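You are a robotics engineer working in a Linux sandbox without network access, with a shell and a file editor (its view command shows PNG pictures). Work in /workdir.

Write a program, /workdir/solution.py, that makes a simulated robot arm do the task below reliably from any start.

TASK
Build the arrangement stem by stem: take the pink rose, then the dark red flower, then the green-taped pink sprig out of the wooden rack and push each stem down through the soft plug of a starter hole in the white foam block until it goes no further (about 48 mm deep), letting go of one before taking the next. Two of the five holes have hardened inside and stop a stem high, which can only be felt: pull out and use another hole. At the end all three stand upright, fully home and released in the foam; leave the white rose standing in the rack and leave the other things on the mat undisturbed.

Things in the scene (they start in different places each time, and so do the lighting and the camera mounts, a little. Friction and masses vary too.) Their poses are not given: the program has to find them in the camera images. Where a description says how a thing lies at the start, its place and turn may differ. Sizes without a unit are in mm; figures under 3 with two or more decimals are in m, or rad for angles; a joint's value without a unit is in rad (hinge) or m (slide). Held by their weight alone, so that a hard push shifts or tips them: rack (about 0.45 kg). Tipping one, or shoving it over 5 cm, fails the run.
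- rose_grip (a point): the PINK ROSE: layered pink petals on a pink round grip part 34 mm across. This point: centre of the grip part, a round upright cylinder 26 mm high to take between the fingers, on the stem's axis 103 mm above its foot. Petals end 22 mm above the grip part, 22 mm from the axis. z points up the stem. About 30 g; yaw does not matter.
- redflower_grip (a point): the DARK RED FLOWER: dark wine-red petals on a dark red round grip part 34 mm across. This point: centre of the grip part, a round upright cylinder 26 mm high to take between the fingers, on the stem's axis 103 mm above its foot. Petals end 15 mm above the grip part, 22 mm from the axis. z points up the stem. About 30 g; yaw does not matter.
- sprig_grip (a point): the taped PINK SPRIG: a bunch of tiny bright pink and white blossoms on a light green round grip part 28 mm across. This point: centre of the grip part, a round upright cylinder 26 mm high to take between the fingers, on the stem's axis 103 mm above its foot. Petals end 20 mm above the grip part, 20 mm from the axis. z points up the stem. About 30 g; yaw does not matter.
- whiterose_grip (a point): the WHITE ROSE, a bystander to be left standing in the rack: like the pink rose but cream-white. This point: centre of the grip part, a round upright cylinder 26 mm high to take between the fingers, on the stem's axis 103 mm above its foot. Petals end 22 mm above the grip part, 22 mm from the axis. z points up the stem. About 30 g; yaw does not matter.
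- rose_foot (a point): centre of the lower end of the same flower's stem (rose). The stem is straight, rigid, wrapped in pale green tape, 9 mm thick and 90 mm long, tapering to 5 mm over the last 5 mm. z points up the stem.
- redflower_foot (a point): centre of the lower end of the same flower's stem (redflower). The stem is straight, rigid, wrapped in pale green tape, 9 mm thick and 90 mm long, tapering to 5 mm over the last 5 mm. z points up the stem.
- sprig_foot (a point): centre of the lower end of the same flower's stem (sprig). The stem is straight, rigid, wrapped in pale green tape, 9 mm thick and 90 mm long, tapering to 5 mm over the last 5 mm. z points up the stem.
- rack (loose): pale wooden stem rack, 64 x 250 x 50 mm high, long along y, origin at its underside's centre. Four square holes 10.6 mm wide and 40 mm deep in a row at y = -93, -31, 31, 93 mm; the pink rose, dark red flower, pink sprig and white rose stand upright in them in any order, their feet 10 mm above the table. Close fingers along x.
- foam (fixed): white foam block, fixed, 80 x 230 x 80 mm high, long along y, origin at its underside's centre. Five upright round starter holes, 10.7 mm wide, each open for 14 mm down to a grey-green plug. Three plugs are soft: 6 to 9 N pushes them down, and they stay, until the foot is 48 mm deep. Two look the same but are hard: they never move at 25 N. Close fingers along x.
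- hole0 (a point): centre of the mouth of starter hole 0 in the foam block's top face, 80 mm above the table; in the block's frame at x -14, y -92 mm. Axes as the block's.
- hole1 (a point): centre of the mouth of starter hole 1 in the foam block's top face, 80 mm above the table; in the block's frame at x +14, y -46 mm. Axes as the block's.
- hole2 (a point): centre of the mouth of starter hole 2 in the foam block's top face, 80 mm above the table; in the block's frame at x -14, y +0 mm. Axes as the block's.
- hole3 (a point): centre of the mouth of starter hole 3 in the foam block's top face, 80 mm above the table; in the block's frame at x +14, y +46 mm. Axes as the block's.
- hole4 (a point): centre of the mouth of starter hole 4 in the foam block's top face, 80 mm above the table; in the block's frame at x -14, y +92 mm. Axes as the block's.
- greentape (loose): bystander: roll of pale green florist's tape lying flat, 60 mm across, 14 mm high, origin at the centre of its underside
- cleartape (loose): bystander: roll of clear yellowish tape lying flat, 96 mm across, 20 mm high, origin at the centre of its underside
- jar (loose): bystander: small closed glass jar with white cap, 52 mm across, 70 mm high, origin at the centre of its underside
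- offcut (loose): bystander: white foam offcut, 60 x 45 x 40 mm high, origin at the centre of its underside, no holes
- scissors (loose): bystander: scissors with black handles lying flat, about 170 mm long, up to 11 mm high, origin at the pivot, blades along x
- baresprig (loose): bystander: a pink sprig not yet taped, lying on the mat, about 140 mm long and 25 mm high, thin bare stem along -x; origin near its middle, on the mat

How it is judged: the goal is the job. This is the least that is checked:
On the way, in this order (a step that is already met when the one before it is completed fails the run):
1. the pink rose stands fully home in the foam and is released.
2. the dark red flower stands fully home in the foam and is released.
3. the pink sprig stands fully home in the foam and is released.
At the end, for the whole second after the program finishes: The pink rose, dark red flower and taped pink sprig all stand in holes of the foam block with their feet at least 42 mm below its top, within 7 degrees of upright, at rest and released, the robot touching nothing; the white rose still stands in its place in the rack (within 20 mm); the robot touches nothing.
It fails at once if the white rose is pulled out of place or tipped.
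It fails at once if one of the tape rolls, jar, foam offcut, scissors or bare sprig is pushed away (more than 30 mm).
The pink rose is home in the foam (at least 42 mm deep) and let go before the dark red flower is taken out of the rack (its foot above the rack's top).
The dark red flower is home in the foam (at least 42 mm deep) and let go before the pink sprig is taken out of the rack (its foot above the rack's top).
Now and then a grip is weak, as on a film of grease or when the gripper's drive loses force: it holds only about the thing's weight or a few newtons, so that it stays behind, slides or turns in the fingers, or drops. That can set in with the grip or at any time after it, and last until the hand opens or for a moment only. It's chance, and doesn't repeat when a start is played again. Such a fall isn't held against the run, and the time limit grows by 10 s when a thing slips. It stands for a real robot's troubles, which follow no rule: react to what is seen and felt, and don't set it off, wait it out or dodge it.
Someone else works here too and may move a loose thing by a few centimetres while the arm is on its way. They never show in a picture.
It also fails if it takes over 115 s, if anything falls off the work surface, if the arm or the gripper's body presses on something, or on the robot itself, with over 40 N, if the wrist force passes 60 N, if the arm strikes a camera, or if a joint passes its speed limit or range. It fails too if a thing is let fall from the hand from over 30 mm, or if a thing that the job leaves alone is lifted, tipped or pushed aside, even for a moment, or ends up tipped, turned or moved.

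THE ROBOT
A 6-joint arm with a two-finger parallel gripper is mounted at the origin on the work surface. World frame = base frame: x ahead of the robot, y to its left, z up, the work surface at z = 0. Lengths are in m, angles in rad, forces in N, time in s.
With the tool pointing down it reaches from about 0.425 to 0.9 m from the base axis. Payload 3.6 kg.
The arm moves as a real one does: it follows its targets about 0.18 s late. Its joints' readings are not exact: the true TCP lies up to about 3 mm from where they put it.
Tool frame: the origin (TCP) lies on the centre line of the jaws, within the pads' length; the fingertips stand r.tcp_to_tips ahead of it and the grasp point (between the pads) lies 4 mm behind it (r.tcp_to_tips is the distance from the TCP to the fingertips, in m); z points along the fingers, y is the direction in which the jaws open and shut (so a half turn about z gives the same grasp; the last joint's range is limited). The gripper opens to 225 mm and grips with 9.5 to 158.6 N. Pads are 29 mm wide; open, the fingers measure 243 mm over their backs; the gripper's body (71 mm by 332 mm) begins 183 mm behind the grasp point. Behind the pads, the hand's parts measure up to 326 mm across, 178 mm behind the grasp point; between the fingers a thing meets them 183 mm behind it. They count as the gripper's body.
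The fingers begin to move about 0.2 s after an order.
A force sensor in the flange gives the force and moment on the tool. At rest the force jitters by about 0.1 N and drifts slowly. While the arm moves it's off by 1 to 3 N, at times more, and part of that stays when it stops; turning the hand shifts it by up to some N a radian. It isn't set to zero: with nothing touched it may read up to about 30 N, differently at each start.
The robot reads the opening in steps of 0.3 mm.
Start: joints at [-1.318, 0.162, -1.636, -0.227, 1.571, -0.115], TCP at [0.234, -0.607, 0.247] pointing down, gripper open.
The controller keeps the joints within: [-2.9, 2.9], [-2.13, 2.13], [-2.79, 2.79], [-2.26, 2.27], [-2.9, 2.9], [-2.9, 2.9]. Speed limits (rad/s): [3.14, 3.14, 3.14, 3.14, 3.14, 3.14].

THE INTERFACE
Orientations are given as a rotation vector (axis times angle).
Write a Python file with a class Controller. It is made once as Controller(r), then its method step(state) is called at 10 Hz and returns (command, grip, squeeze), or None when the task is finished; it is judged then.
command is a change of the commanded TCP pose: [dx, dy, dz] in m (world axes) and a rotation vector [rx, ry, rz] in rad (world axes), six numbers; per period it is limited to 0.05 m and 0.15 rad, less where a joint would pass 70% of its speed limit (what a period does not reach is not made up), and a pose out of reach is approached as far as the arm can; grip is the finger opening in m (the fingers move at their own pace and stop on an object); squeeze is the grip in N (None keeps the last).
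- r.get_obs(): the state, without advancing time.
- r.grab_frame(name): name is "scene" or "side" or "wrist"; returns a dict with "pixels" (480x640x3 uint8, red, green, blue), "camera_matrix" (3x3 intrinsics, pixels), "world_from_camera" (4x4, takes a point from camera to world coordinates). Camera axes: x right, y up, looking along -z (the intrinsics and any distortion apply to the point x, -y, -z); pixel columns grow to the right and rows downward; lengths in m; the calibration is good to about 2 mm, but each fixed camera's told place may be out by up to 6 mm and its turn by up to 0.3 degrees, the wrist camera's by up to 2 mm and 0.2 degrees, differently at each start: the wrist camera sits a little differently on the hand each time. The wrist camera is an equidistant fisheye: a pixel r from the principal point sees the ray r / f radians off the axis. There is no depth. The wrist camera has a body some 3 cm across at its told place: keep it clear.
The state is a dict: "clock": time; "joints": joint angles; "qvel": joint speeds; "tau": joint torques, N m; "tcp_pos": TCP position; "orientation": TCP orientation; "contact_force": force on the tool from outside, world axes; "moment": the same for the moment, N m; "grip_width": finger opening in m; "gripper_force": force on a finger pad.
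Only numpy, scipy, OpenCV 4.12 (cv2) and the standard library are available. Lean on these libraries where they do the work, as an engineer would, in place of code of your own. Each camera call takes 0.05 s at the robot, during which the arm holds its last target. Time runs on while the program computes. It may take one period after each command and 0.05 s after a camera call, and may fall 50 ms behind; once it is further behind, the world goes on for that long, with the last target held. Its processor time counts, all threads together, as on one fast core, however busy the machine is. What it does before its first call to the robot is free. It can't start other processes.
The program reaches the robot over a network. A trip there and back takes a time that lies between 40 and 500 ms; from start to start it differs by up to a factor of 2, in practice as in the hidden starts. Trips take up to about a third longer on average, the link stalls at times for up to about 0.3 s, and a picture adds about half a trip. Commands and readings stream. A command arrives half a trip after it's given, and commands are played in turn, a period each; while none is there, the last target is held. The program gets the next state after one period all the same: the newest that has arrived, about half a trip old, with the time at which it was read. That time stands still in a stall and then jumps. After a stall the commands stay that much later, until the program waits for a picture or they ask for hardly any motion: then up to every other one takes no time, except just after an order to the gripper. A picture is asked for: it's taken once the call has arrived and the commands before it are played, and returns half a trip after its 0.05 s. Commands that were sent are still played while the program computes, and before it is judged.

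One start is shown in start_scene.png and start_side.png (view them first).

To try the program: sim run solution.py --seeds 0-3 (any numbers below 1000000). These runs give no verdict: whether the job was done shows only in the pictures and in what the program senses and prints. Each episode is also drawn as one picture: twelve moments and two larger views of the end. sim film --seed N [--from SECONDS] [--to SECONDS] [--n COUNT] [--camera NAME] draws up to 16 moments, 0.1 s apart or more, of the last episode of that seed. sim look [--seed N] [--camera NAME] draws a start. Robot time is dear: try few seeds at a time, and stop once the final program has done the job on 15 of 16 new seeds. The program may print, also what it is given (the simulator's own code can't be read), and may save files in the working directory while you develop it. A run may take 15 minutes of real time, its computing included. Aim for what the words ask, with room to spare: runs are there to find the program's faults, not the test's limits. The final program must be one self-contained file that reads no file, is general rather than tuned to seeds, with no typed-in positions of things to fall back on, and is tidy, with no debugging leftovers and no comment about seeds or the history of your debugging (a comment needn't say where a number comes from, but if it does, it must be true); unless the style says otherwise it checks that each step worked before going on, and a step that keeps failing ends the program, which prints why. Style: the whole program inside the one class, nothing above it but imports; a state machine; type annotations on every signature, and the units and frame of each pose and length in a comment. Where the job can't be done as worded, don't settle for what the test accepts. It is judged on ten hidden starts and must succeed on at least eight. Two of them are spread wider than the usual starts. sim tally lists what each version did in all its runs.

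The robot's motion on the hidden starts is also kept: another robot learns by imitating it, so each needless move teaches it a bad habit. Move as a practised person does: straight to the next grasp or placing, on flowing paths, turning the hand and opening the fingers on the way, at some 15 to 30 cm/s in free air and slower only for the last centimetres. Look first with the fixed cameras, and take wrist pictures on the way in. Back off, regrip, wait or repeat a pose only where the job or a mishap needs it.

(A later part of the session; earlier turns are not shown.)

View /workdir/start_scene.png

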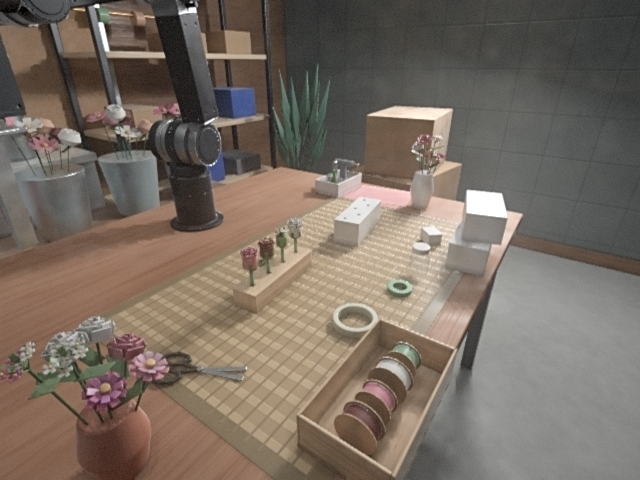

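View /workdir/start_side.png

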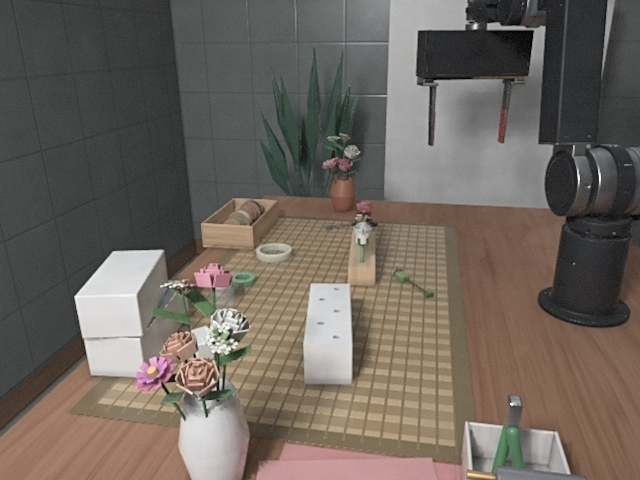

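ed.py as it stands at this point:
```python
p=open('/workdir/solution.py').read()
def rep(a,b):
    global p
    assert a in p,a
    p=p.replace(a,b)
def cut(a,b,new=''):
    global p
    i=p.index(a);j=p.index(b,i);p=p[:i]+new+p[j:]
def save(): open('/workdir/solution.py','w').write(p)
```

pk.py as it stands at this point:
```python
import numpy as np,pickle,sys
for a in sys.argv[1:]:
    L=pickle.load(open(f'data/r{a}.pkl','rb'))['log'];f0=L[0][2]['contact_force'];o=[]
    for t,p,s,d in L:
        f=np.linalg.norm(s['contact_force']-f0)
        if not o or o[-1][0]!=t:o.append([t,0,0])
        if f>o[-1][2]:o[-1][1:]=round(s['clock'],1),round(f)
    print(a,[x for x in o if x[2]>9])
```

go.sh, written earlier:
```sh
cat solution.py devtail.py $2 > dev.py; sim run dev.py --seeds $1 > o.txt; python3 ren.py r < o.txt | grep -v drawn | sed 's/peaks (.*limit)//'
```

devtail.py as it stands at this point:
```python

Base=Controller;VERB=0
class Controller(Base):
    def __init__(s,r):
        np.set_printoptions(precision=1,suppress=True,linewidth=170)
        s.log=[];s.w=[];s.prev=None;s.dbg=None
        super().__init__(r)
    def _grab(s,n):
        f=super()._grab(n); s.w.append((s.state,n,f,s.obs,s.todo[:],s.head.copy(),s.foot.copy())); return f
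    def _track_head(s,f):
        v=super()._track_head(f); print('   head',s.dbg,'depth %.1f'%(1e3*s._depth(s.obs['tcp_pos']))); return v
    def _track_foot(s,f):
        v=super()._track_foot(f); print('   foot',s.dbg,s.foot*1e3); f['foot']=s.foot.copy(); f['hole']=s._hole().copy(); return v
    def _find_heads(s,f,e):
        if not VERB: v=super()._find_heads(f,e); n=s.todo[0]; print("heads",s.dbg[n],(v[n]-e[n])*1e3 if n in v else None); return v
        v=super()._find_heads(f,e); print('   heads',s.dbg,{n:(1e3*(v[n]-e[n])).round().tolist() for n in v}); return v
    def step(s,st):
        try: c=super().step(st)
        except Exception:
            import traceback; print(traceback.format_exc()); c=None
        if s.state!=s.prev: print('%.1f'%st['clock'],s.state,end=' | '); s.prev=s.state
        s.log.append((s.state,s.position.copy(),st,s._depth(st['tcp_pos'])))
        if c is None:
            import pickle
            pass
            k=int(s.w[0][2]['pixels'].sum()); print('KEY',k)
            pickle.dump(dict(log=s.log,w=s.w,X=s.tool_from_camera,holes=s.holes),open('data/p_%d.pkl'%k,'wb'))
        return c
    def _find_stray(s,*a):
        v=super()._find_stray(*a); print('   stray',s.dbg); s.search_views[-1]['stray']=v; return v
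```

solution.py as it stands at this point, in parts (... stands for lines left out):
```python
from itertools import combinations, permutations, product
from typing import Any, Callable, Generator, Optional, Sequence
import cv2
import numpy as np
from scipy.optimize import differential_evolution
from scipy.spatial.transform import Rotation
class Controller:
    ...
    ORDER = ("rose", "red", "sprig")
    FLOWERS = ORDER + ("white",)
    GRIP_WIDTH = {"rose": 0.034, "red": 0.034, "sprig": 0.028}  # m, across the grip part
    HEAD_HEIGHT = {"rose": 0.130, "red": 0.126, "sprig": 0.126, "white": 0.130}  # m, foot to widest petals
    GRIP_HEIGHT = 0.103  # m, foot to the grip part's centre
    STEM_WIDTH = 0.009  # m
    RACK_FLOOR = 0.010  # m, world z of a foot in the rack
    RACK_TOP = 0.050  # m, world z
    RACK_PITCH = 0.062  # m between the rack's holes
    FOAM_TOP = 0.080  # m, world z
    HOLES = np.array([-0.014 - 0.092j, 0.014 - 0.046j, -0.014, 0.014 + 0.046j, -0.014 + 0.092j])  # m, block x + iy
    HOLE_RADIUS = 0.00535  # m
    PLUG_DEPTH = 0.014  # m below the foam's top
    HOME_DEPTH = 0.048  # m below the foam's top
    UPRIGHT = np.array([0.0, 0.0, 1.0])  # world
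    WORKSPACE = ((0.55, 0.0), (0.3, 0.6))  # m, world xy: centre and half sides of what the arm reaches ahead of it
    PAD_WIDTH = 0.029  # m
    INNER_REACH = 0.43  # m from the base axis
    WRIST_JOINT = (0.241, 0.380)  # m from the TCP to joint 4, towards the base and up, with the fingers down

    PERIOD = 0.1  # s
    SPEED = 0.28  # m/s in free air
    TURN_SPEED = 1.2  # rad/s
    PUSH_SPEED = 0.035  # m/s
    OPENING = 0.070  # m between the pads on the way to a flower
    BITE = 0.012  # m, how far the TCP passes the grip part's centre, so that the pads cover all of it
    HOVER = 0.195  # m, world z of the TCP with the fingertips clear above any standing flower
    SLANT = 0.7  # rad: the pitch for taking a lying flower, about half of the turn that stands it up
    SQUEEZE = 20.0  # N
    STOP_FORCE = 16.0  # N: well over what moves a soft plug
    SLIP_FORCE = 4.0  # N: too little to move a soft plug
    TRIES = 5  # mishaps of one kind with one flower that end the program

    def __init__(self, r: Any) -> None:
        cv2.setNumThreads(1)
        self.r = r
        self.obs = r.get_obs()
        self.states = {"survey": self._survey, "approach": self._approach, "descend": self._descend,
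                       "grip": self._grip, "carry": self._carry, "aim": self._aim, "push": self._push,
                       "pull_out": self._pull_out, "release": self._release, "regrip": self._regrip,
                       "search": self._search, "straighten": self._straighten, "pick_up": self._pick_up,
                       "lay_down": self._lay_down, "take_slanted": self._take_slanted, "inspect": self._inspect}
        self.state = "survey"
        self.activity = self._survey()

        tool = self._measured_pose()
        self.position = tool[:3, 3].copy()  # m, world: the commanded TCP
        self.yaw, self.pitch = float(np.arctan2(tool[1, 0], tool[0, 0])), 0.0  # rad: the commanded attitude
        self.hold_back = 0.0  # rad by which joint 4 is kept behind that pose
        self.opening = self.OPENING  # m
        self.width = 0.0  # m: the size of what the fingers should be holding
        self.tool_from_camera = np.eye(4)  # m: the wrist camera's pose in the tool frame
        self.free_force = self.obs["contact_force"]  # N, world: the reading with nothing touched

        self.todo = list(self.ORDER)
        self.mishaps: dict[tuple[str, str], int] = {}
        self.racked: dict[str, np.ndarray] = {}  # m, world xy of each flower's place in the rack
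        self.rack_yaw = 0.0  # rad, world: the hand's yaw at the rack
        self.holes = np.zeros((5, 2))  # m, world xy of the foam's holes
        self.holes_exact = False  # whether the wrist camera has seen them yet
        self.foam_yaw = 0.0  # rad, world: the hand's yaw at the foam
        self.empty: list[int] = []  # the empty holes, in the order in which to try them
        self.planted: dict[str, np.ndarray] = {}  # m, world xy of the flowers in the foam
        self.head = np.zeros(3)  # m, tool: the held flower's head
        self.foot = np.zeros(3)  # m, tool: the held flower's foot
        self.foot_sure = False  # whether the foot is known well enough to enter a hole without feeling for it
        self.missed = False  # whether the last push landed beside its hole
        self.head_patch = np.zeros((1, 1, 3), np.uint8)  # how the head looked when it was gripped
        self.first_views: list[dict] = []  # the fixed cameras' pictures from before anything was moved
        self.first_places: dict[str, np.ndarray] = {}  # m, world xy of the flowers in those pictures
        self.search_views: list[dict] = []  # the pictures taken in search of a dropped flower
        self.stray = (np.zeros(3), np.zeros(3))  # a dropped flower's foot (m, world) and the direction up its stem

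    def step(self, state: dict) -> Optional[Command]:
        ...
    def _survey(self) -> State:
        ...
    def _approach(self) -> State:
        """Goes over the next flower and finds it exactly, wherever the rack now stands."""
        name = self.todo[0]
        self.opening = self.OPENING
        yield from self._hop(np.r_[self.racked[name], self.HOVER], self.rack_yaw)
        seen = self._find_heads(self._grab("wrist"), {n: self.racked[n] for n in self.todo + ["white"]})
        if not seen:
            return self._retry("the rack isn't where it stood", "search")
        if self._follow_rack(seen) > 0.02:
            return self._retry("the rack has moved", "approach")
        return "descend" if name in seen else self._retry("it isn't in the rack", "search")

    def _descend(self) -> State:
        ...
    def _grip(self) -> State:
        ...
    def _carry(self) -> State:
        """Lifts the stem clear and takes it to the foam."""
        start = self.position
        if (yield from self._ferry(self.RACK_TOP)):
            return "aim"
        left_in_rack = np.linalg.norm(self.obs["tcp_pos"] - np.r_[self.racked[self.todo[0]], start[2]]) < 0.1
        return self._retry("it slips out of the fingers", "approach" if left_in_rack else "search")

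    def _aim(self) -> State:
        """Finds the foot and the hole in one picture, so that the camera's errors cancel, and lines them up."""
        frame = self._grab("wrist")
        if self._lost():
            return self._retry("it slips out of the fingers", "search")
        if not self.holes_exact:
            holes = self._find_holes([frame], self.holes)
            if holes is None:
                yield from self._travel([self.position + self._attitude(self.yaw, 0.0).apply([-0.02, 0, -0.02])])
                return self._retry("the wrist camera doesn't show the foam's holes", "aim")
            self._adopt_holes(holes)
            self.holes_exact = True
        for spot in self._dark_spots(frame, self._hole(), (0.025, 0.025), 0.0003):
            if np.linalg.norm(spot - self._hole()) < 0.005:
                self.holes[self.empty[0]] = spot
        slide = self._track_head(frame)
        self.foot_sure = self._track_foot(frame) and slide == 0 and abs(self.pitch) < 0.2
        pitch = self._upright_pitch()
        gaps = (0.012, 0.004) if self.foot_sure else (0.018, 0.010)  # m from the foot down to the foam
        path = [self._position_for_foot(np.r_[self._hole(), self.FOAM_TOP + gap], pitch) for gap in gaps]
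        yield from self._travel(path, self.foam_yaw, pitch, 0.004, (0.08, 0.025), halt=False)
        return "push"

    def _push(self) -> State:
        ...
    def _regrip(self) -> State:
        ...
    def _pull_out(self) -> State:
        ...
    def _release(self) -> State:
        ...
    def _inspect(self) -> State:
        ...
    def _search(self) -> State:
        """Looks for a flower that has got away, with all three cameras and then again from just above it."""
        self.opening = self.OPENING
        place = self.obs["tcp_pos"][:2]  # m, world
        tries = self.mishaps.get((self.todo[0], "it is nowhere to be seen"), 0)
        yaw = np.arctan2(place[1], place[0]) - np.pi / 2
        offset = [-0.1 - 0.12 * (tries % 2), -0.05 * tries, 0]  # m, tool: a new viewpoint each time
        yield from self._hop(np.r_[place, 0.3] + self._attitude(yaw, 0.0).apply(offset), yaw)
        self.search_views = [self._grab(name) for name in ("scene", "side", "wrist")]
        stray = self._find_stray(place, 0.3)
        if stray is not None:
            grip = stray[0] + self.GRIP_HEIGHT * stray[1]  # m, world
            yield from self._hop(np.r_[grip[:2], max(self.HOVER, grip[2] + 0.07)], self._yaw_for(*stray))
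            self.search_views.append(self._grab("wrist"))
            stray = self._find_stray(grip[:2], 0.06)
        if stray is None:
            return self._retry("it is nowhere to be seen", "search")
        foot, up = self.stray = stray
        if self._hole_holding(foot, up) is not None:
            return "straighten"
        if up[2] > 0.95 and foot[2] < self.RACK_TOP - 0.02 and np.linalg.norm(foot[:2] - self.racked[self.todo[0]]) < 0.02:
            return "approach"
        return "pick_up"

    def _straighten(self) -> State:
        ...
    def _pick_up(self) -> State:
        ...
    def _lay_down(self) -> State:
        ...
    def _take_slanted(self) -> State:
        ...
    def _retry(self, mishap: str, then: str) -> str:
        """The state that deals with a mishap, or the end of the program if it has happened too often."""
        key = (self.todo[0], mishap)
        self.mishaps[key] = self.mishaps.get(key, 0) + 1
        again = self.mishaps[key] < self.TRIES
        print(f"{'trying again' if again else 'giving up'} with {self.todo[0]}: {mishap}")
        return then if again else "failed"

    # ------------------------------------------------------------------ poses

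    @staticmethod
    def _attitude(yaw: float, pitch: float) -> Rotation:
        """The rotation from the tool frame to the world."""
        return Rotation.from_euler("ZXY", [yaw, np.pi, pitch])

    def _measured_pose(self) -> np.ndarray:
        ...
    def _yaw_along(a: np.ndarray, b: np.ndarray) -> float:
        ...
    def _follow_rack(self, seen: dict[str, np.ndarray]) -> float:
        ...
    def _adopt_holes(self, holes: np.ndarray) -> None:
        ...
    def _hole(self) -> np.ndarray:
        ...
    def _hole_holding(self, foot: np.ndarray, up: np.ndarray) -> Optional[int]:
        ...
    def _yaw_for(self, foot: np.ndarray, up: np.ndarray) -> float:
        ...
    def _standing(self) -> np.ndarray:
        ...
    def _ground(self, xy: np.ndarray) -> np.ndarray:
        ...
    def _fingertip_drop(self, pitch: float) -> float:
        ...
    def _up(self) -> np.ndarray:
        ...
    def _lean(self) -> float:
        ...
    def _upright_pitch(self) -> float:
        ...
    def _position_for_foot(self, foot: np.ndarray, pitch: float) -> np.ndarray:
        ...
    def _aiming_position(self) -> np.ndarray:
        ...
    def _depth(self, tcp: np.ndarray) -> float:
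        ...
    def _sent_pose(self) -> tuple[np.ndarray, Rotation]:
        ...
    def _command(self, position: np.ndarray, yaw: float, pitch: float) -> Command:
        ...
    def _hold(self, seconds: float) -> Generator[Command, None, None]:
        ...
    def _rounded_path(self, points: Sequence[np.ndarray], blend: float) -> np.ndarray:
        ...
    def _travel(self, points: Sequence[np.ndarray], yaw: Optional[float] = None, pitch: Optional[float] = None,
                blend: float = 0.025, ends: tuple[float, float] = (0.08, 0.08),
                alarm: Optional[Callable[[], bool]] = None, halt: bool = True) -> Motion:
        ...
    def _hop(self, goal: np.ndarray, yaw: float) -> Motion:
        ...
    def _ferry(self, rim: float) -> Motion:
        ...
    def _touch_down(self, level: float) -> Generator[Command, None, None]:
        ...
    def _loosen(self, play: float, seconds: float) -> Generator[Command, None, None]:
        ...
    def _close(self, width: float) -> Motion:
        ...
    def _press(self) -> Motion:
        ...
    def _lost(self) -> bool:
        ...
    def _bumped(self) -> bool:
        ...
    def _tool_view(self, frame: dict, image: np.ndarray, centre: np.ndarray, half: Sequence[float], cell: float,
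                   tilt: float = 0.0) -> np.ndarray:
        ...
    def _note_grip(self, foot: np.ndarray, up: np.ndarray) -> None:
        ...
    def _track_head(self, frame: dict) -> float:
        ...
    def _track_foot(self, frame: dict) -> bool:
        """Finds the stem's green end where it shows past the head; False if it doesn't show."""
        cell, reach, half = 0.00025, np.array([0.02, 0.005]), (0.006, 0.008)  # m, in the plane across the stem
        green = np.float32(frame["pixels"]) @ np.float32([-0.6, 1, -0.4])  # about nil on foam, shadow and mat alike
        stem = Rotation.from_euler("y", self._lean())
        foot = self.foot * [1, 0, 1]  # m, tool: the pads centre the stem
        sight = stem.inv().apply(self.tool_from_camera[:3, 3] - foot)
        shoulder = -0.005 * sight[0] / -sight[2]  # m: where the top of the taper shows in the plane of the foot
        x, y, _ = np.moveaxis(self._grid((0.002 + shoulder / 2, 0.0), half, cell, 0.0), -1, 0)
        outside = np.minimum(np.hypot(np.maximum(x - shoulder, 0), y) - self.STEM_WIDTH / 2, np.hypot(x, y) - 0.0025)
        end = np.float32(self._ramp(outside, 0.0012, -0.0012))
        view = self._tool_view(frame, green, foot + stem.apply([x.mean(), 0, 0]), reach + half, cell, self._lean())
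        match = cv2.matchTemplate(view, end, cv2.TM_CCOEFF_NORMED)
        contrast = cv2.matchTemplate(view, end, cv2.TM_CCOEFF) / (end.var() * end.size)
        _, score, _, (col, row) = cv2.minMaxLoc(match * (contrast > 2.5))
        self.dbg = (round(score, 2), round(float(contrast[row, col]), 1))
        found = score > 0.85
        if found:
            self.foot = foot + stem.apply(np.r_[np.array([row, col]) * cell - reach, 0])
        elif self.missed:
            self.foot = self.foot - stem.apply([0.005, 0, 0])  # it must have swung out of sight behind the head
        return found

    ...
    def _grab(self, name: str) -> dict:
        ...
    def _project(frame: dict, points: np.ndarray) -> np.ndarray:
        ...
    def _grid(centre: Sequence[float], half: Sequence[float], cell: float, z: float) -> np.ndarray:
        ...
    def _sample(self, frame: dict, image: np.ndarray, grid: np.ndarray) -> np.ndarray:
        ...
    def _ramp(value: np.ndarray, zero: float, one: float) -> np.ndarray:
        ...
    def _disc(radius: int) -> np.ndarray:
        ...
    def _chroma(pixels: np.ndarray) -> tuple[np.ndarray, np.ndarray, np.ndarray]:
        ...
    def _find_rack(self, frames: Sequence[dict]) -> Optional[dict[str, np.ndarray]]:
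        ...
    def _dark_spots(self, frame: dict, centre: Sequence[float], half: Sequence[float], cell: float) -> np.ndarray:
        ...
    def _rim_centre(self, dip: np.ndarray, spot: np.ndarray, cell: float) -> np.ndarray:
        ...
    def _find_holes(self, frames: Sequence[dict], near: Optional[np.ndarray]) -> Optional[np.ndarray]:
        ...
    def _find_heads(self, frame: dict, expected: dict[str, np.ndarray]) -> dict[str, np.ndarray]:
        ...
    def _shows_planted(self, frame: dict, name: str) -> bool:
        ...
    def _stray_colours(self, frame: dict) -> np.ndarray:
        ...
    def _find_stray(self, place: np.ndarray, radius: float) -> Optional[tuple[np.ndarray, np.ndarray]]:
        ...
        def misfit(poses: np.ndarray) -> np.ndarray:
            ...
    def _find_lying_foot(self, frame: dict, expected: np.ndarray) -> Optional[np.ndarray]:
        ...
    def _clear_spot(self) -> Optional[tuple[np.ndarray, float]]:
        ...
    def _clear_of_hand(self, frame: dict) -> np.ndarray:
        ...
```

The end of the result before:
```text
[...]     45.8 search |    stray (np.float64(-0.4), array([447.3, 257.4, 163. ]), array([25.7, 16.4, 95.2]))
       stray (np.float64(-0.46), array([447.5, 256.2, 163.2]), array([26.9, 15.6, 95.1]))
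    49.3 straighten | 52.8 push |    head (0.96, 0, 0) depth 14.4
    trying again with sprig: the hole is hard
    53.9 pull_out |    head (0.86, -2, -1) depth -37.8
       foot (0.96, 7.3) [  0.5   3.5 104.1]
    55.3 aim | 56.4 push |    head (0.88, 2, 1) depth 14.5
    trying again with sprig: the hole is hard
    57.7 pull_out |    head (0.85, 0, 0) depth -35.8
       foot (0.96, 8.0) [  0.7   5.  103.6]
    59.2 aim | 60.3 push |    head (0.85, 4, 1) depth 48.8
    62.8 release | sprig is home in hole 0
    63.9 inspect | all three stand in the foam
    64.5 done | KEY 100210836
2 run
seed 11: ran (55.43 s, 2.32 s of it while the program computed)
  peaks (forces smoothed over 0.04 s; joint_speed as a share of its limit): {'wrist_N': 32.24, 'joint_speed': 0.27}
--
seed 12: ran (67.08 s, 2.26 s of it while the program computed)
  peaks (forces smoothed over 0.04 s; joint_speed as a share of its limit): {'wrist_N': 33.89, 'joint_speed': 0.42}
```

```bash
cd /workdir; sed -i 's/np.array(\[0.02, 0.005\])/np.array([0.02, 0.007])/' solution.py; cat > brief.py <<'E'
import re,sys
t=open('o.txt').read()
for blk in re.split(r'(?m)^(?=seed \d+:)',t)[1:]:
    print(blk.split('\n')[0],re.search(r"\{.*\}",blk)[0])
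    print('   ',re.findall(r'(?:trying again with|giving up) ?(.*)',blk), 'OK' if 'all three stand' in blk else 'NOT OK')
    print('    heads',re.findall(r'heads (.*)',blk))
    print('    depth',re.findall(r'head \((.*?)\) depth (\d[\d.]*)',blk))
    print('    foot',re.findall(r'foot \((.*?)\)',blk),re.findall(r'stray.*',blk))
    if 'Traceback' in blk or 'Warning' in blk: print(blk)
E
bash go.sh 13-20 >/dev/null; python3 brief.py
```

```text
seed 13: ran (43.3 s, 1.06 s of it while the program computed) {'wrist_N': 25.7, 'joint_speed': 0.27}
    ['sprig: the hole is hard'] OK
    heads ['0.95 [-6.7  2.1]', '0.76 [1.1 1. ]', '0.76 [-2.3  0.8]']
    depth [('0.82, 2, -1', '53.2'), ('0.8, -2, -1', '49.5'), ('0.82, 2, 1', '15.1'), ('0.82, -2, -1', '48.4')]
    foot ['0.96, 6.7', '0.97, 6.9', '0.97, 5.2', '0.97, 6.3'] []
seed 14: ran (44.52 s, 1.23 s of it while the program computed) {'wrist_N': 24.72, 'joint_speed': 0.24}
    ['sprig: the hole is hard', 'sprig: the hole is hard'] OK
    heads ['0.95 [ 0.3 -4.4]', '0.72 [2.6 1.5]', '0.72 [-1.2  0.5]']
    depth [('0.86, 0, 0', '48.6'), ('0.79, -2, -1', '49.0'), ('0.74, 0, 0', '14.8'), ('0.79, -2, -1', '14.1'), ('0.78, 0, 1', '48.2')]
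    foot ['0.96, 5.6', '0.97, 6.3', '0.97, 5.6', '0.97, 5.4', '0.96, 5.4'] []
seed 15: ran (41.72 s, 0.97 s of it while the program computed) {'wrist_N': 31.91, 'joint_speed': 0.27}
    ['red: the hole is hard'] OK
    heads ['0.94 [ 4.7 -0.5]', '0.7 [-1.4 -1.9]', '0.71 [2.7 1.1]']
    depth [('0.91, -2, -1', '48.9'), ('0.83, -2, -1', '14.8'), ('0.84, 0, 0', '48.0'), ('0.85, 0, -1', '49.1')]
    foot ['0.96, 5.5', '0.96, 5.1', '0.97, 5.1', '0.96, 4.7'] []
seed 16: ran (45.88 s, 1.23 s of it while the program computed) {'wrist_N': 30.74, 'joint_speed': 0.31}
    ['rose: the hole is hard', 'red: the hole is hard'] OK
    heads ['0.95 [-7.3 -2.3]', '0.74 [0.3 0.9]', '0.73 [1.1 0. ]']
    depth [('0.75, 0, -1', '14.9'), ('0.78, 0, -1', '48.3'), ('0.78, 0, 0', '15.0'), ('0.77, 0, 0', '48.4'), ('0.51, 0, -1', '49.5')]
    foot ['0.96, 4.7', '0.97, 5.6', '0.96, 5.2', '0.97, 6.0', '0.96, 6.9'] []
seed 17: ran (43.53 s, 1.32 s of it while the program computed) {'wrist_N': 29.65, 'joint_speed': 0.32}
    ['rose: the hole is hard', 'sprig: the hole is hard'] OK
    heads ['0.97 [ 5.  -6.4]', '0.84 [ 2.9 -0.1]', '0.79 [1.9 1.4]']
    depth [('0.92, 0, -1', '14.9'), ('0.89, 0, -1', '48.3'), ('0.86, -2, -1', '49.0'), ('0.92, 0, 0', '14.8'), ('0.9, 0, 0', '48.2')]
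    foot ['0.96, 6.3', '0.97, 7.7', '0.97, 7.3', '0.96, 7.3', '0.97, 7.4'] []
seed 18: ran (44.28 s, 0.97 s of it while the program computed) {'wrist_N': 29.47, 'joint_speed': 0.38}
    ['sprig: the hole is hard'] OK
    heads ['0.94 [ -0.3 -12.2]', '0.8 [-0.5 -1.1]', '0.75 [2.2 1.6]']
    depth [('0.73, 0, -1', '49.0'), ('0.72, 0, -1', '48.6'), ('0.66, 2, 0', '14.8'), ('0.66, 2, 0', '48.3')]
    foot ['0.96, 6.2', '0.95, 5.7', '0.96, 6.6', '0.97, 7.7'] []
seed 19: ran (45.18 s, 1.17 s of it while the program computed) {'wrist_N': 26.98, 'joint_speed': 0.24}
    ['red: the hole is hard', 'sprig: the hole is hard'] OK
    heads ['0.94 [ 0.6 -3.6]', '0.76 [-0. -2.]', '0.82 [0.5 2.4]']
    depth [('0.88, -2, -1', '49.1'), ('0.85, 2, 1', '14.8'), ('0.88, 0, 0', '48.1'), ('0.83, -2, -1', '14.6'), ('0.87, 0, 0', '48.2')]
    foot ['0.97, 5.5', '0.97, 6.9', '0.96, 5.7', '0.97, 6.7', '0.96, 5.5'] []
seed 20: ran (47.87 s, 1.15 s of it while the program computed) {'wrist_N': 29.23, 'joint_speed': 0.23}
    ['rose: the hole is hard', 'rose: the hole is hard'] OK
    heads ['0.94 [-8.4  7.1]', '0.76 [1.7 0.9]', '0.73 [2.4 1.3]']
    depth [('0.9, 0, -1', '14.3'), ('0.89, 0, -1', '14.2'), ('0.89, 0, -1', '48.3'), ('0.88, -4, -1', '48.7'), ('0.81, -4, -1', '49.1')]
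    foot ['0.96, 5.6', '0.96, 5.7', '0.96, 6.7', '0.96, 6.7', '0.97, 8.2'] []
```

```bash
cd /workdir; cat > e7.py <<'E'
from ed import *
import ed,re
rep('''        if not seen:
            return self._retry("the rack isn't where it stood", "search")
''','''        in_place = name in seen and np.linalg.norm(seen[name] - self.racked[name]) < 0.02
        if not seen or (not in_place and (name, self.SLIPPED) in self.mishaps):
            return self._retry("it isn't in the rack", "search")
''')
rep('"it slips out of the fingers"','self.SLIPPED')
rep("\n    def __init__",'    SLIPPED = "it slips out of the fingers"\n    UNSEEN = "it is nowhere to be seen"\n\n    def __init__')
rep('(self.todo[0], "it is nowhere to be seen")','(self.todo[0], self.UNSEEN)')
rep('_retry("it is nowhere to be seen"','_retry(self.UNSEEN')
rep('''            yield from self._hop(np.r_[grip[:2], max(''','''            if not self.INNER_REACH - 0.04 < np.linalg.norm(grip[:2]) < self.OUTER_REACH:
                return self._give_up("it has fallen out of reach")
            yield from self._hop(np.r_[grip[:2], max(''')
rep("    WRIST_JOINT =","    OUTER_REACH = 0.88  # m from the base axis\n    WRIST_JOINT =")
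ed.p=re.sub(r'print\(f"giving up with \{self.todo\[0\]\}: (.*)"\)\n +return "failed"',r'return self._give_up("\1")',ed.p)
cut("        again = self.mishaps","    # ------------------------------------------------------------------ poses",'''        if self.mishaps[key] >= self.TRIES:
            return self._give_up(mishap)
        print(f"trying again with {self.todo[0]}: {mishap}")
        return then

    def _give_up(self, reason: str) -> str:
        """Ends the program and says why."""
        print(f"giving up with {self.todo[0]}: {reason}")
        return "failed"

''')
ed.p=re.sub(r'(?m)^ *self\.dbg.*\n','',ed.p)
save()
E
python3 e7.py; cat > devtail.py <<'E'

Base=Controller
class Controller(Base):
    def __init__(s,r):
        np.set_printoptions(precision=1,suppress=True,linewidth=170)
        s.log=[];s.w=[];s.prev=None
        super().__init__(r)
    def _grab(s,n):
        f=super()._grab(n); s.w.append((s.state,n,f,s.obs,s.todo[:],s.head.copy(),s.foot.copy())); return f
    def _track_head(s,f):
        v=super()._track_head(f); print('   slide',round(v*1e3),'depth %.1f'%(1e3*s._depth(s.obs['tcp_pos']))); return v
    def _track_foot(s,f):
        o=s.foot*1e3;v=super()._track_foot(f); print('   foot',v,o,s.foot*1e3); f['foot']=s.foot.copy(); f['hole']=s._hole().copy(); return v
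    def _find_stray(s,*a):
        v=super()._find_stray(*a); print('   stray',v and (v[0]*1e3,v[1]*100)); s.search_views[-1]['stray']=v; return v
    def _find_lying_foot(s,f,e):
        v=super()._find_lying_foot(f,e); print('   lying',None if v is None else (v-e)*1e3)
        if v is not None: f['stray']=(v,s.stray[1])
        return v
    def step(s,st):
        try: c=super().step(st)
        except Exception:
            import traceback; print(traceback.format_exc()); c=None
        if s.state!=s.prev: print('%.1f'%st['clock'],s.state,end=' | '); s.prev=s.state
        s.log.append((s.state,s.position.copy(),st,s._depth(st['tcp_pos'])))
        if c is None:
            import pickle
            k=int(s.w[0][2]['pixels'].sum()); print('KEY',k)
            pickle.dump(dict(log=s.log,w=s.w,X=s.tool_from_camera,holes=s.holes),open('data/p_%d.pkl'%k,'wb'))
        return c
E
sed -n 1,330p solution.py
```

```bash
cd /workdir; bash go.sh 21-24 inj_drop.py | awk '/^seed/{print;getline;print;p=0} /DROP/{p=1} p'; python3 pk.py 21 22 23 24
```

```text
from itertools import combinations, permutations, product
from typing import Any, Callable, Generator, Optional, Sequence

import cv2
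import numpy as np
from scipy.optimize import differential_evolution
from scipy.spatial.transform import Rotation


class Controller:
    """Moves three flowers from their rack into the soft holes of a foam block.

    A state machine: each state is a generator that yields one command a period and returns the next state's name.
    Lengths are in m, angles in rad, forces in N and times in s. "World" is the base frame. "Tool" is the TCP frame:
    z along the fingers, y across the jaws, x towards the wrist camera. The hand's attitude is a yaw (the heading of
    tool x about world z) and a pitch (about tool y, 0 with the fingers pointing down).
    """

    Command = tuple[np.ndarray, float, float]
    State = Generator[Command, None, str]
    Motion = Generator[Command, None, bool]

    ORDER = ("rose", "red", "sprig")
    FLOWERS = ORDER + ("white",)
    GRIP_WIDTH = {"rose": 0.034, "red": 0.034, "sprig": 0.028}  # m, across the grip part
    HEAD_HEIGHT = {"rose": 0.130, "red": 0.126, "sprig": 0.126, "white": 0.130}  # m, foot to widest petals
    GRIP_HEIGHT = 0.103  # m, foot to the grip part's centre
    STEM_WIDTH = 0.009  # m
    RACK_FLOOR = 0.010  # m, world z of a foot in the rack
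    RACK_TOP = 0.050  # m, world z
    RACK_PITCH = 0.062  # m between the rack's holes
    FOAM_TOP = 0.080  # m, world z
    HOLES = np.array([-0.014 - 0.092j, 0.014 - 0.046j, -0.014, 0.014 + 0.046j, -0.014 + 0.092j])  # m, block x + iy
    HOLE_RADIUS = 0.00535  # m
    PLUG_DEPTH = 0.014  # m below the foam's top
    HOME_DEPTH = 0.048  # m below the foam's top
    UPRIGHT = np.array([0.0, 0.0, 1.0])  # world
    WORKSPACE = ((0.55, 0.0), (0.3, 0.6))  # m, world xy: centre and half sides of what the arm reaches ahead of it
    PAD_WIDTH = 0.029  # m
    INNER_REACH = 0.43  # m from the base axis
    OUTER_REACH = 0.88  # m from the base axis
    WRIST_JOINT = (0.241, 0.380)  # m from the TCP to joint 4, towards the base and up, with the fingers down

    PERIOD = 0.1  # s
    SPEED = 0.28  # m/s in free air
    TURN_SPEED = 1.2  # rad/s
    PUSH_SPEED = 0.035  # m/s
    OPENING = 0.070  # m between the pads on the way to a flower
    BITE = 0.012  # m, how far the TCP passes the grip part's centre, so that the pads cover all of it
    HOVER = 0.195  # m, world z of the TCP with the fingertips clear above any standing flower
    SLANT = 0.7  # rad: the pitch for taking a lying flower, about half of the turn that stands it up
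    SQUEEZE = 20.0  # N
    STOP_FORCE = 16.0  # N: well over what moves a soft plug
    SLIP_FORCE = 4.0  # N: too little to move a soft plug
    TRIES = 5  # mishaps of one kind with one flower that end the program
    SLIPPED = "it slips out of the fingers"
    UNSEEN = "it is nowhere to be seen"

    def __init__(self, r: Any) -> None:
        cv2.setNumThreads(1)
        self.r = r
        self.obs = r.get_obs()
        self.states = {"survey": self._survey, "approach": self._approach, "descend": self._descend,
                       "grip": self._grip, "carry": self._carry, "aim": self._aim, "push": self._push,
                       "pull_out": self._pull_out, "release": self._release, "regrip": self._regrip,
                       "search": self._search, "straighten": self._straighten, "pick_up": self._pick_up,
                       "lay_down": self._lay_down, "take_slanted": self._take_slanted, "inspect": self._inspect}
        self.state = "survey"
        self.activity = self._survey()

        tool = self._measured_pose()
        self.position = tool[:3, 3].copy()  # m, world: the commanded TCP
        self.yaw, self.pitch = float(np.arctan2(tool[1, 0], tool[0, 0])), 0.0  # rad: the commanded attitude
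        self.hold_back = 0.0  # rad by which joint 4 is kept behind that pose
        self.opening = self.OPENING  # m
        self.width = 0.0  # m: the size of what the fingers should be holding
        self.tool_from_camera = np.eye(4)  # m: the wrist camera's pose in the tool frame
        self.free_force = self.obs["contact_force"]  # N, world: the reading with nothing touched

        self.todo = list(self.ORDER)
        self.mishaps: dict[tuple[str, str], int] = {}
        self.racked: dict[str, np.ndarray] = {}  # m, world xy of each flower's place in the rack
        self.rack_yaw = 0.0  # rad, world: the hand's yaw at the rack
        self.holes = np.zeros((5, 2))  # m, world xy of the foam's holes
        self.holes_exact = False  # whether the wrist camera has seen them yet
        self.foam_yaw = 0.0  # rad, world: the hand's yaw at the foam
        self.empty: list[int] = []  # the empty holes, in the order in which to try them
        self.planted: dict[str, np.ndarray] = {}  # m, world xy of the flowers in the foam
        self.head = np.zeros(3)  # m, tool: the held flower's head
        self.foot = np.zeros(3)  # m, tool: the held flower's foot
        self.foot_sure = False  # whether the foot is known well enough to enter a hole without feeling for it
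        self.missed = False  # whether the last push landed beside its hole
        self.head_patch = np.zeros((1, 1, 3), np.uint8)  # how the head looked when it was gripped
        self.first_views: list[dict] = []  # the fixed cameras' pictures from before anything was moved
        self.first_places: dict[str, np.ndarray] = {}  # m, world xy of the flowers in those pictures
        self.search_views: list[dict] = []  # the pictures taken in search of a dropped flower
        self.stray = (np.zeros(3), np.zeros(3))  # a dropped flower's foot (m, world) and the direction up its stem

    def step(self, state: dict) -> Optional[Command]:
        """Runs the current state for one period, going on to the next state when it ends."""
        self.obs = state
        while self.state in self.states:
            try:
                return next(self.activity)
            except StopIteration as end:
                self.state = end.value
                if self.state in self.states:
                    self.activity = self.states[self.state]()
        return None

    # ------------------------------------------------------------------ states

    def _survey(self) -> State:
        """Finds the rack and the foam with the fixed cameras."""
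        frames = [self._grab("scene"), self._grab("side")]
        racked, holes = self._find_rack(frames), self._find_holes(frames, None)
        if racked is None or holes is None:
            yield from self._hold(0.2)
            return self._retry("the fixed cameras don't show the rack and the foam", "survey")
        self.tool_from_camera = np.linalg.inv(self._measured_pose()) @ self._grab("wrist")["world_from_camera"]
        self.racked, self.rack_yaw = racked, self._yaw_along(racked["rose"], racked["white"])
        self._adopt_holes(holes)
        self.first_views, self.first_places = frames, dict(racked)
        return "approach"

    def _approach(self) -> State:
        """Goes over the next flower and finds it exactly, wherever the rack now stands."""
        name = self.todo[0]
        self.opening = self.OPENING
        yield from self._hop(np.r_[self.racked[name], self.HOVER], self.rack_yaw)
        seen = self._find_heads(self._grab("wrist"), {n: self.racked[n] for n in self.todo + ["white"]})
        in_place = name in seen and np.linalg.norm(seen[name] - self.racked[name]) < 0.02
        if not seen or (not in_place and (name, self.SLIPPED) in self.mishaps):
            return self._retry("it isn't in the rack", "search")
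        if self._follow_rack(seen) > 0.02:
            return self._retry("the rack has moved", "approach")
        return "descend" if name in seen else self._retry("it isn't in the rack", "search")

    def _descend(self) -> State:
        """Lowers the open fingers round the grip part."""
        xy = self.racked[self.todo[0]]
        self.free_force = self.obs["contact_force"]
        path = [np.r_[xy, self.HOVER - 0.03], np.r_[xy, self.RACK_FLOOR + self.GRIP_HEIGHT - self.BITE]]
        if (yield from self._travel(path, blend=0.015, ends=(0.12, 0.05), alarm=self._bumped)):
            return "grip"
        return self._retry("the fingers meet something on the way down", "approach")

    def _grip(self) -> State:
        """Closes the fingers and checks the grip while the rack still holds the flower."""
        if not (yield from self._close(self.GRIP_WIDTH[self.todo[0]])):
            return self._retry("the fingers miss it", "search")
        self._note_grip(np.r_[self.racked[self.todo[0]], self.RACK_FLOOR], self.UPRIGHT)
        if self.obs["gripper_force"] > self.SQUEEZE / 2:
            return "carry"
        yield from self._loosen(0.012, 0.3)
        return self._retry("the grip feels weak", "grip")

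    def _carry(self) -> State:
        """Lifts the stem clear and takes it to the foam."""
        start = self.position
        if (yield from self._ferry(self.RACK_TOP)):
            return "aim"
        left_in_rack = np.linalg.norm(self.obs["tcp_pos"] - np.r_[self.racked[self.todo[0]], start[2]]) < 0.1
        return self._retry(self.SLIPPED, "approach" if left_in_rack else "search")

    def _aim(self) -> State:
        """Finds the foot and the hole in one picture, so that the camera's errors cancel, and lines them up."""
        frame = self._grab("wrist")
        if self._lost():
            return self._retry(self.SLIPPED, "search")
        if not self.holes_exact:
            holes = self._find_holes([frame], self.holes)
            if holes is None:
                yield from self._travel([self.position + self._attitude(self.yaw, 0.0).apply([-0.02, 0, -0.02])])
                return self._retry("the wrist camera doesn't show the foam's holes", "aim")
            self._adopt_holes(holes)
            self.holes_exact = True
        for spot in self._dark_spots(frame, self._hole(), (0.025, 0.025), 0.0003):
            if np.linalg.norm(spot - self._hole()) < 0.005:
                self.holes[self.empty[0]] = spot
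        slide = self._track_head(frame)
        self.foot_sure = self._track_foot(frame) and slide == 0 and abs(self.pitch) < 0.2
        pitch = self._upright_pitch()
        gaps = (0.012, 0.004) if self.foot_sure else (0.018, 0.010)  # m from the foot down to the foam
        path = [self._position_for_foot(np.r_[self._hole(), self.FOAM_TOP + gap], pitch) for gap in gaps]
        yield from self._travel(path, self.foam_yaw, pitch, 0.004, (0.08, 0.025), halt=False)
        return "push"

    def _push(self) -> State:
        """Pushes the stem in until it stops, and tells from the depth what stopped it."""
        stopped = yield from self._press()
        felt = self._depth(self.obs["tcp_pos"])
        if stopped:
            yield self._command(np.r_[self.position[:2], self.obs["tcp_pos"][2] + 0.002], self.yaw, self.pitch)
        frame = self._grab("wrist")
        if self._lost():
            return self._retry(self.SLIPPED, "search")
        self._track_head(frame)
        seen = self._depth(self.obs["tcp_pos"])  # m, less than was felt if the flower has slid in the fingers
        depth = min(felt, seen)
        self.missed = depth < self.PLUG_DEPTH / 2
        if stopped and depth > self.HOME_DEPTH - 0.008:
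            return "release"
        if not self.missed and (not stopped or depth > self.PLUG_DEPTH + 0.010):
            return self._retry("the stem jams" if stopped else "it slides in the fingers when pushed", "regrip")
        self.foot = self.foot + self._up() * (seen - (0.0 if self.missed else self.PLUG_DEPTH))
        if self.missed:
            return self._retry("the stem misses the hole", "pull_out")
        self.empty.append(self.empty.pop(0))
        return self._retry("the hole is hard", "pull_out")

    def _regrip(self) -> State:
        """Takes a fresh grip while the hole holds the stem, briskly, before the flower can lean away."""
        at_home = self.position[2] - self.HOME_DEPTH + self._depth(self.position)  # m, world z of the TCP
        rise = max(self.FOAM_TOP + self._fingertip_drop(self.pitch) + 0.018 - at_home, 0.0)  # m
        yield from self._loosen(0.012, 0.2)
        if rise > 0:
            yield from self._travel([self.position + [0, 0, rise]], ends=(0.15, 0.15))
            self.head, self.foot = self.head - rise * self._up(), self.foot - rise * self._up()
        if not (yield from self._close(self.width)):
            return self._retry(self.SLIPPED, "search")
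        self._track_head(self._grab("wrist"))
        pitch = self._upright_pitch()
        if pitch != self.pitch:
            foot = np.r_[self._hole(), self.FOAM_TOP - self._depth(self.position)]  # m, world
            yield from self._travel([self._position_for_foot(foot, pitch)], pitch=pitch, ends=(0.02, 0.02))
        self.foot_sure = False
        return "push"

    def _pull_out(self) -> State:
        """Draws the stem straight out and moves on to the hole that is to be tried next."""
        if (yield from self._ferry(self.FOAM_TOP)):
            return "aim"
        return self._retry(self.SLIPPED, "search")

    def _release(self) -> State:
        """Lets go of a flower that is home."""
        self.opening = self.OPENING
        for _ in range(20):
            yield from self._hold(self.PERIOD)
            if self.obs["grip_width"] > self.width + 0.001:
                break
        else:
            return self._retry("the fingers don't open", "release")
        name, hole = self.todo.pop(0), self.empty.pop(0)
        self.planted[name] = self.holes[hole]
        print(f"{name} is home in hole {hole}")
        return "approach" if self.todo else "inspect"

    def _inspect(self) -> State:
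        """Lifts the hand clear and checks that all three heads show above the foam and none of their holes is open."""
        yield from self._travel([np.r_[self.position[:2], self.HOVER + 0.02]], ends=(0.08, 0.12))
        frames = [self._grab("scene"), self._grab("side")]
        open_holes = self._dark_spots(self._grab("wrist"), self.holes.mean(0), (0.12, 0.12), 0.0006)
        missing = [name for name, xy in self.planted.items()
                   if (np.linalg.norm(open_holes - xy, axis=1) < 0.005).any()
                   or not any(self._shows_planted(frame, name) for frame in frames)]
        print(f"giving up: no longer seen in the foam: {', '.join(missing)}" if missing else "all three stand in the foam")
        return "failed" if missing else "done"

    def _search(self) -> State:
        """Looks for a flower that has got away, with all three cameras and then again from just above it."""
        self.opening = self.OPENING
        place = self.obs["tcp_pos"][:2]  # m, world
        tries = self.mishaps.get((self.todo[0], self.UNSEEN), 0)
        yaw = np.arctan2(place[1], place[0]) - np.pi / 2
        offset = [-0.1 - 0.12 * (tries % 2), -0.05 * tries, 0]  # m, tool: a new viewpoint each time
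        yield from self._hop(np.r_[place, 0.3] + self._attitude(yaw, 0.0).apply(offset), yaw)
        self.search_views = [self._grab(name) for name in ("scene", "side", "wrist")]
        stray = self._find_stray(place, 0.3)
        if stray is not None:
            grip = stray[0] + self.GRIP_HEIGHT * stray[1]  # m, world
            if not self.INNER_REACH - 0.04 < np.linalg.norm(grip[:2]) < self.OUTER_REACH:
                return self._give_up("it has fallen out of reach")
            yield from self._hop(np.r_[grip[:2], max(self.HOVER, grip[2] + 0.07)], self._yaw_for(*stray))
            self.search_views.append(self._grab("wrist"))
            stray = self._find_stray(grip[:2], 0.06)
        if stray is None:
            return self._retry(self.UNSEEN, "search")
        foot, up = self.stray = stray
        if self._hole_holding(foot, up) is not None:
            return "straighten"
        if up[2] > 0.95 and foot[2] < self.RACK_TOP - 0.02 and np.linalg.norm(foot[:2] - self.racked[self.todo[0]]) < 0.02:
            return "approach"
        return "pick_up"

    def _straighten(self) -> State:
        """Takes hold of a flower that was left leaning in a hole, and draws it upright about its foot."""
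        foot, up = self.stray
        self.empty.insert(0, self.empty.pop(self.empty.index(self._hole_holding(foot, up))))
        mouth = np.r_[self._hole(), self.FOAM_TOP]  # m, world
        up = foot + self.GRIP_HEIGHT * up - mouth
        up /= np.linalg.norm(up)
        depth = max(self.FOAM_TOP - foot[2], self.PLUG_DEPTH) if up[2] > 0.99 else self.PLUG_DEPTH  # deeper, it can't lean
        grip = mouth + (self.GRIP_HEIGHT - depth) * up  # m, world
        self.free_force = self.obs["contact_force"]
        path = [grip + [0, 0, 0.045], grip]  # no deeper: it may lean over a planted flower
        pitch = float(np.arctan2(*self._attitude(self.foam_yaw, 0.0).inv().apply(-up)[[0, 2]]))  # fingers along the stem
        if not (yield from self._travel(path, self.foam_yaw, pitch, 0.01, (0.04, 0.02), self._bumped)):
            return self._retry("the fingers meet something on the way down", "search")
        yield from self._close(self.GRIP_WIDTH[self.todo[0]])
        if self.obs["grip_width"] < self.width - 0.004:
            return self._retry("the fingers miss it", "search")
        yield from self._travel([mouth + (self.GRIP_HEIGHT - depth - 0.001) * self.UPRIGHT], pitch=0.0, ends=(0.01, 0.01))
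        yield from self._hold(0.2)
        self._note_grip(mouth - depth * self.UPRIGHT, self.UPRIGHT)
        self.foot_sure = False
        return "push"

    def _pick_up(self) -> State:
        """Takes a fallen flower from above: by the grip part, or by the stem if the fingers have no room there."""
        foot, up = self.stray
        yaw = self._yaw_for(foot, up)
        holds = [(self.GRIP_HEIGHT, self.GRIP_WIDTH[self.todo[0]])] + [(s, self.STEM_WIDTH) for s in (0.07, 0.05, 0.03)]
        for gap, (station, width) in product((0.012, 0.006, 0.003), holds):  # m each side; m up the stem, m across
            point = foot + station * up
            reach = width / 2 + gap + 0.010  # m, tool y of the fingers' backs
            fingers = point + self._attitude(yaw, 0.0).apply(list(product((-0.017, 0, 0.017), (-reach, 0, reach), (0,))))
            ground = self._ground(fingers[:, :2]).max()  # m, world z
            if ground < point[2]:
                break
        else:
            return self._give_up("it has fallen where the fingers can't get at it")
        self.opening = width + 2 * gap
        level = max(point[2] - self.BITE, ground + self.r.tcp_to_tips + (0.004 if station == self.GRIP_HEIGHT else 0.0))
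        yield from self._travel([np.r_[point[:2], self.position[2] - 0.02], np.r_[point[:2], level + 0.01]], yaw,
                                blend=0.01, ends=(0.08, 0.03))
        yield from self._touch_down(level)
        if not (yield from self._close(width)):
            yield from self._loosen(2 * gap, 0.4)
```

```text
seed 21: ran (72.03 s, 1.7 s of it while the program computed)
  : {'wrist_N': 25.55, 'joint_speed': 0.49}
    32.2 approach | 33.7 descend | 34.8 grip | 35.6 carry | DROP sprig 0.15
    trying again with sprig: it slips out of the fingers
    37.6 search |    stray (array([659.4,  -7.5,  26.4]), array([-92.1,  37.1, -12.1]))
       stray (array([657.9,  -7.5,  26.2]), array([-92.1,  37.1, -11.8]))
    41.2 pick_up | 45.3 lay_down | 51.0 take_slanted |    lying [ 1.8 -4.1  0. ]
    54.8 carry |    slide 0 depth -36.2
       foot True [66.8 -0.6 76.4] [64.2  0.3 78.8]
    58.2 aim | 59.2 push |    slide 0 depth 6.7
    trying again with sprig: the stem misses the hole
    61.4 pull_out |    slide 0 depth -40.5
       foot True [59.8  0.2 73.8] [64.9  1.3 69.3]
    63.0 aim | 64.1 push |    slide 0 depth 47.8
    68.1 release | sprig is home in hole 0
    69.0 inspect | all three stand in the foam
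    69.7 done | KEY 94159100
seed 22: stopped at 4.95 s: the force at the wrist passed 60 N (4.95 s, 0.28 s of it while the program computed)
  : {'wrist_N': 63.12, 'joint_speed': 0.21}
seed 23: ran (60.63 s, 1.35 s of it while the program computed)
  : {'wrist_N': 36.59, 'joint_speed': 0.46}
    26.4 approach | 29.0 descend | 30.1 grip | 30.9 carry | DROP sprig 0.4
    trying again with sprig: it slips out of the fingers
    33.5 search |    stray (array([ 519.4, -130.5,    9.1]), array([-19.5,  98. ,   4.8]))
       stray (array([ 517.2, -129.5,   10.4]), array([-14.9,  98.8,   3.5]))
    35.7 pick_up | 38.6 lay_down | 44.6 take_slanted |    lying [-4.5 -4.6  0. ]
    48.1 carry |    slide 0 depth -38.8
       foot True [66.5 -0.1 76.3] [63.2 -2.  79.4]
    51.5 aim | 52.4 push |    slide 0 depth 52.3
    57.1 release | sprig is home in hole 1
    57.8 inspect | all three stand in the foam
    58.5 done | KEY 101362676
seed 24: ran (53.58 s, 1.44 s of it while the program computed)
  : {'wrist_N': 23.89, 'joint_speed': 0.36}
    0.0 approach | 3.3 descend | 4.4 grip | 5.1 carry | DROP rose 0.4
    trying again with rose: it slips out of the fingers
    7.8 search |    stray (array([523.1,  77.3,   4.4]), array([-45.6,  87.5,  16.3]))
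       stray (array([522.8,  78.2,   4.4]), array([-45.9,  87.4,  15.9]))
    10.4 pick_up | 14.4 lay_down | 19.8 take_slanted |    lying [ 1.4 -4.3  0. ]
    23.6 carry |    slide 0 depth -37.5
       foot True [64.3 -0.6 78.6] [61.4 -3.5 81.1]
    26.8 aim | 27.8 push |    slide 0 depth 8.2
    trying again with rose: the hole is hard
    30.6 pull_out |    slide 0 depth -35.3
       foot True [65.1 -3.6 85.5] [60.9 -2.  89. ]
    32.1 aim | 33.2 push |    slide 0 depth 15.1
    trying again with rose: the hole is hard
    35.8 pull_out |    slide 0 depth -33.3
       foot True [60.2 -2.  88.1] [60.6 -0.7 87.8]
    37.2 aim | 38.1 push |    slide 0 depth 15.0
    trying again with rose: the hole is hard
    41.1 pull_out |    slide 0 depth -36.9
       foot True [60.  -0.7 87. ] [61.  -0.5 86.3]
    42.5 aim | 43.5 push |    slide 0 depth 13.9
    trying again with rose: the hole is hard
    46.5 pull_out |    slide 0 depth -35.1
       foot True [61.  -0.5 86.3] [61.8 -0.7 85.7]
    48.0 aim | 49.0 push |    slide 0 depth 14.3
    giving up with rose: the hole is hard
    51.8 failed | KEY 98642946
4 run
21 [['push', 12.6, 21], ['release', 13.2, 26], ['push', 22.7, 19], ['pull_out', 23.3, 22], ['push', 26.3, 23], ['pull_out', 26.8, 23], ['push', 31.2, 18], ['release', 31.9, 25], ['push', 61.3, 20], ['pull_out', 61.4, 17], ['push', 68.0, 23], ['release', 68.1, 24]]
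Traceback (most recent call last):
  File "/workdir/pk.py", line 3, in <module>
    L=pickle.load(open(f'data/r{a}.pkl','rb'))['log'];f0=L[0][2]['contact_force'];o=[]
                  ~~~~^^^^^^^^^^^^^^^^^^^^^^^
FileNotFoundError: [Errno 2] No such file or directory: 'data/r22.pkl'
```

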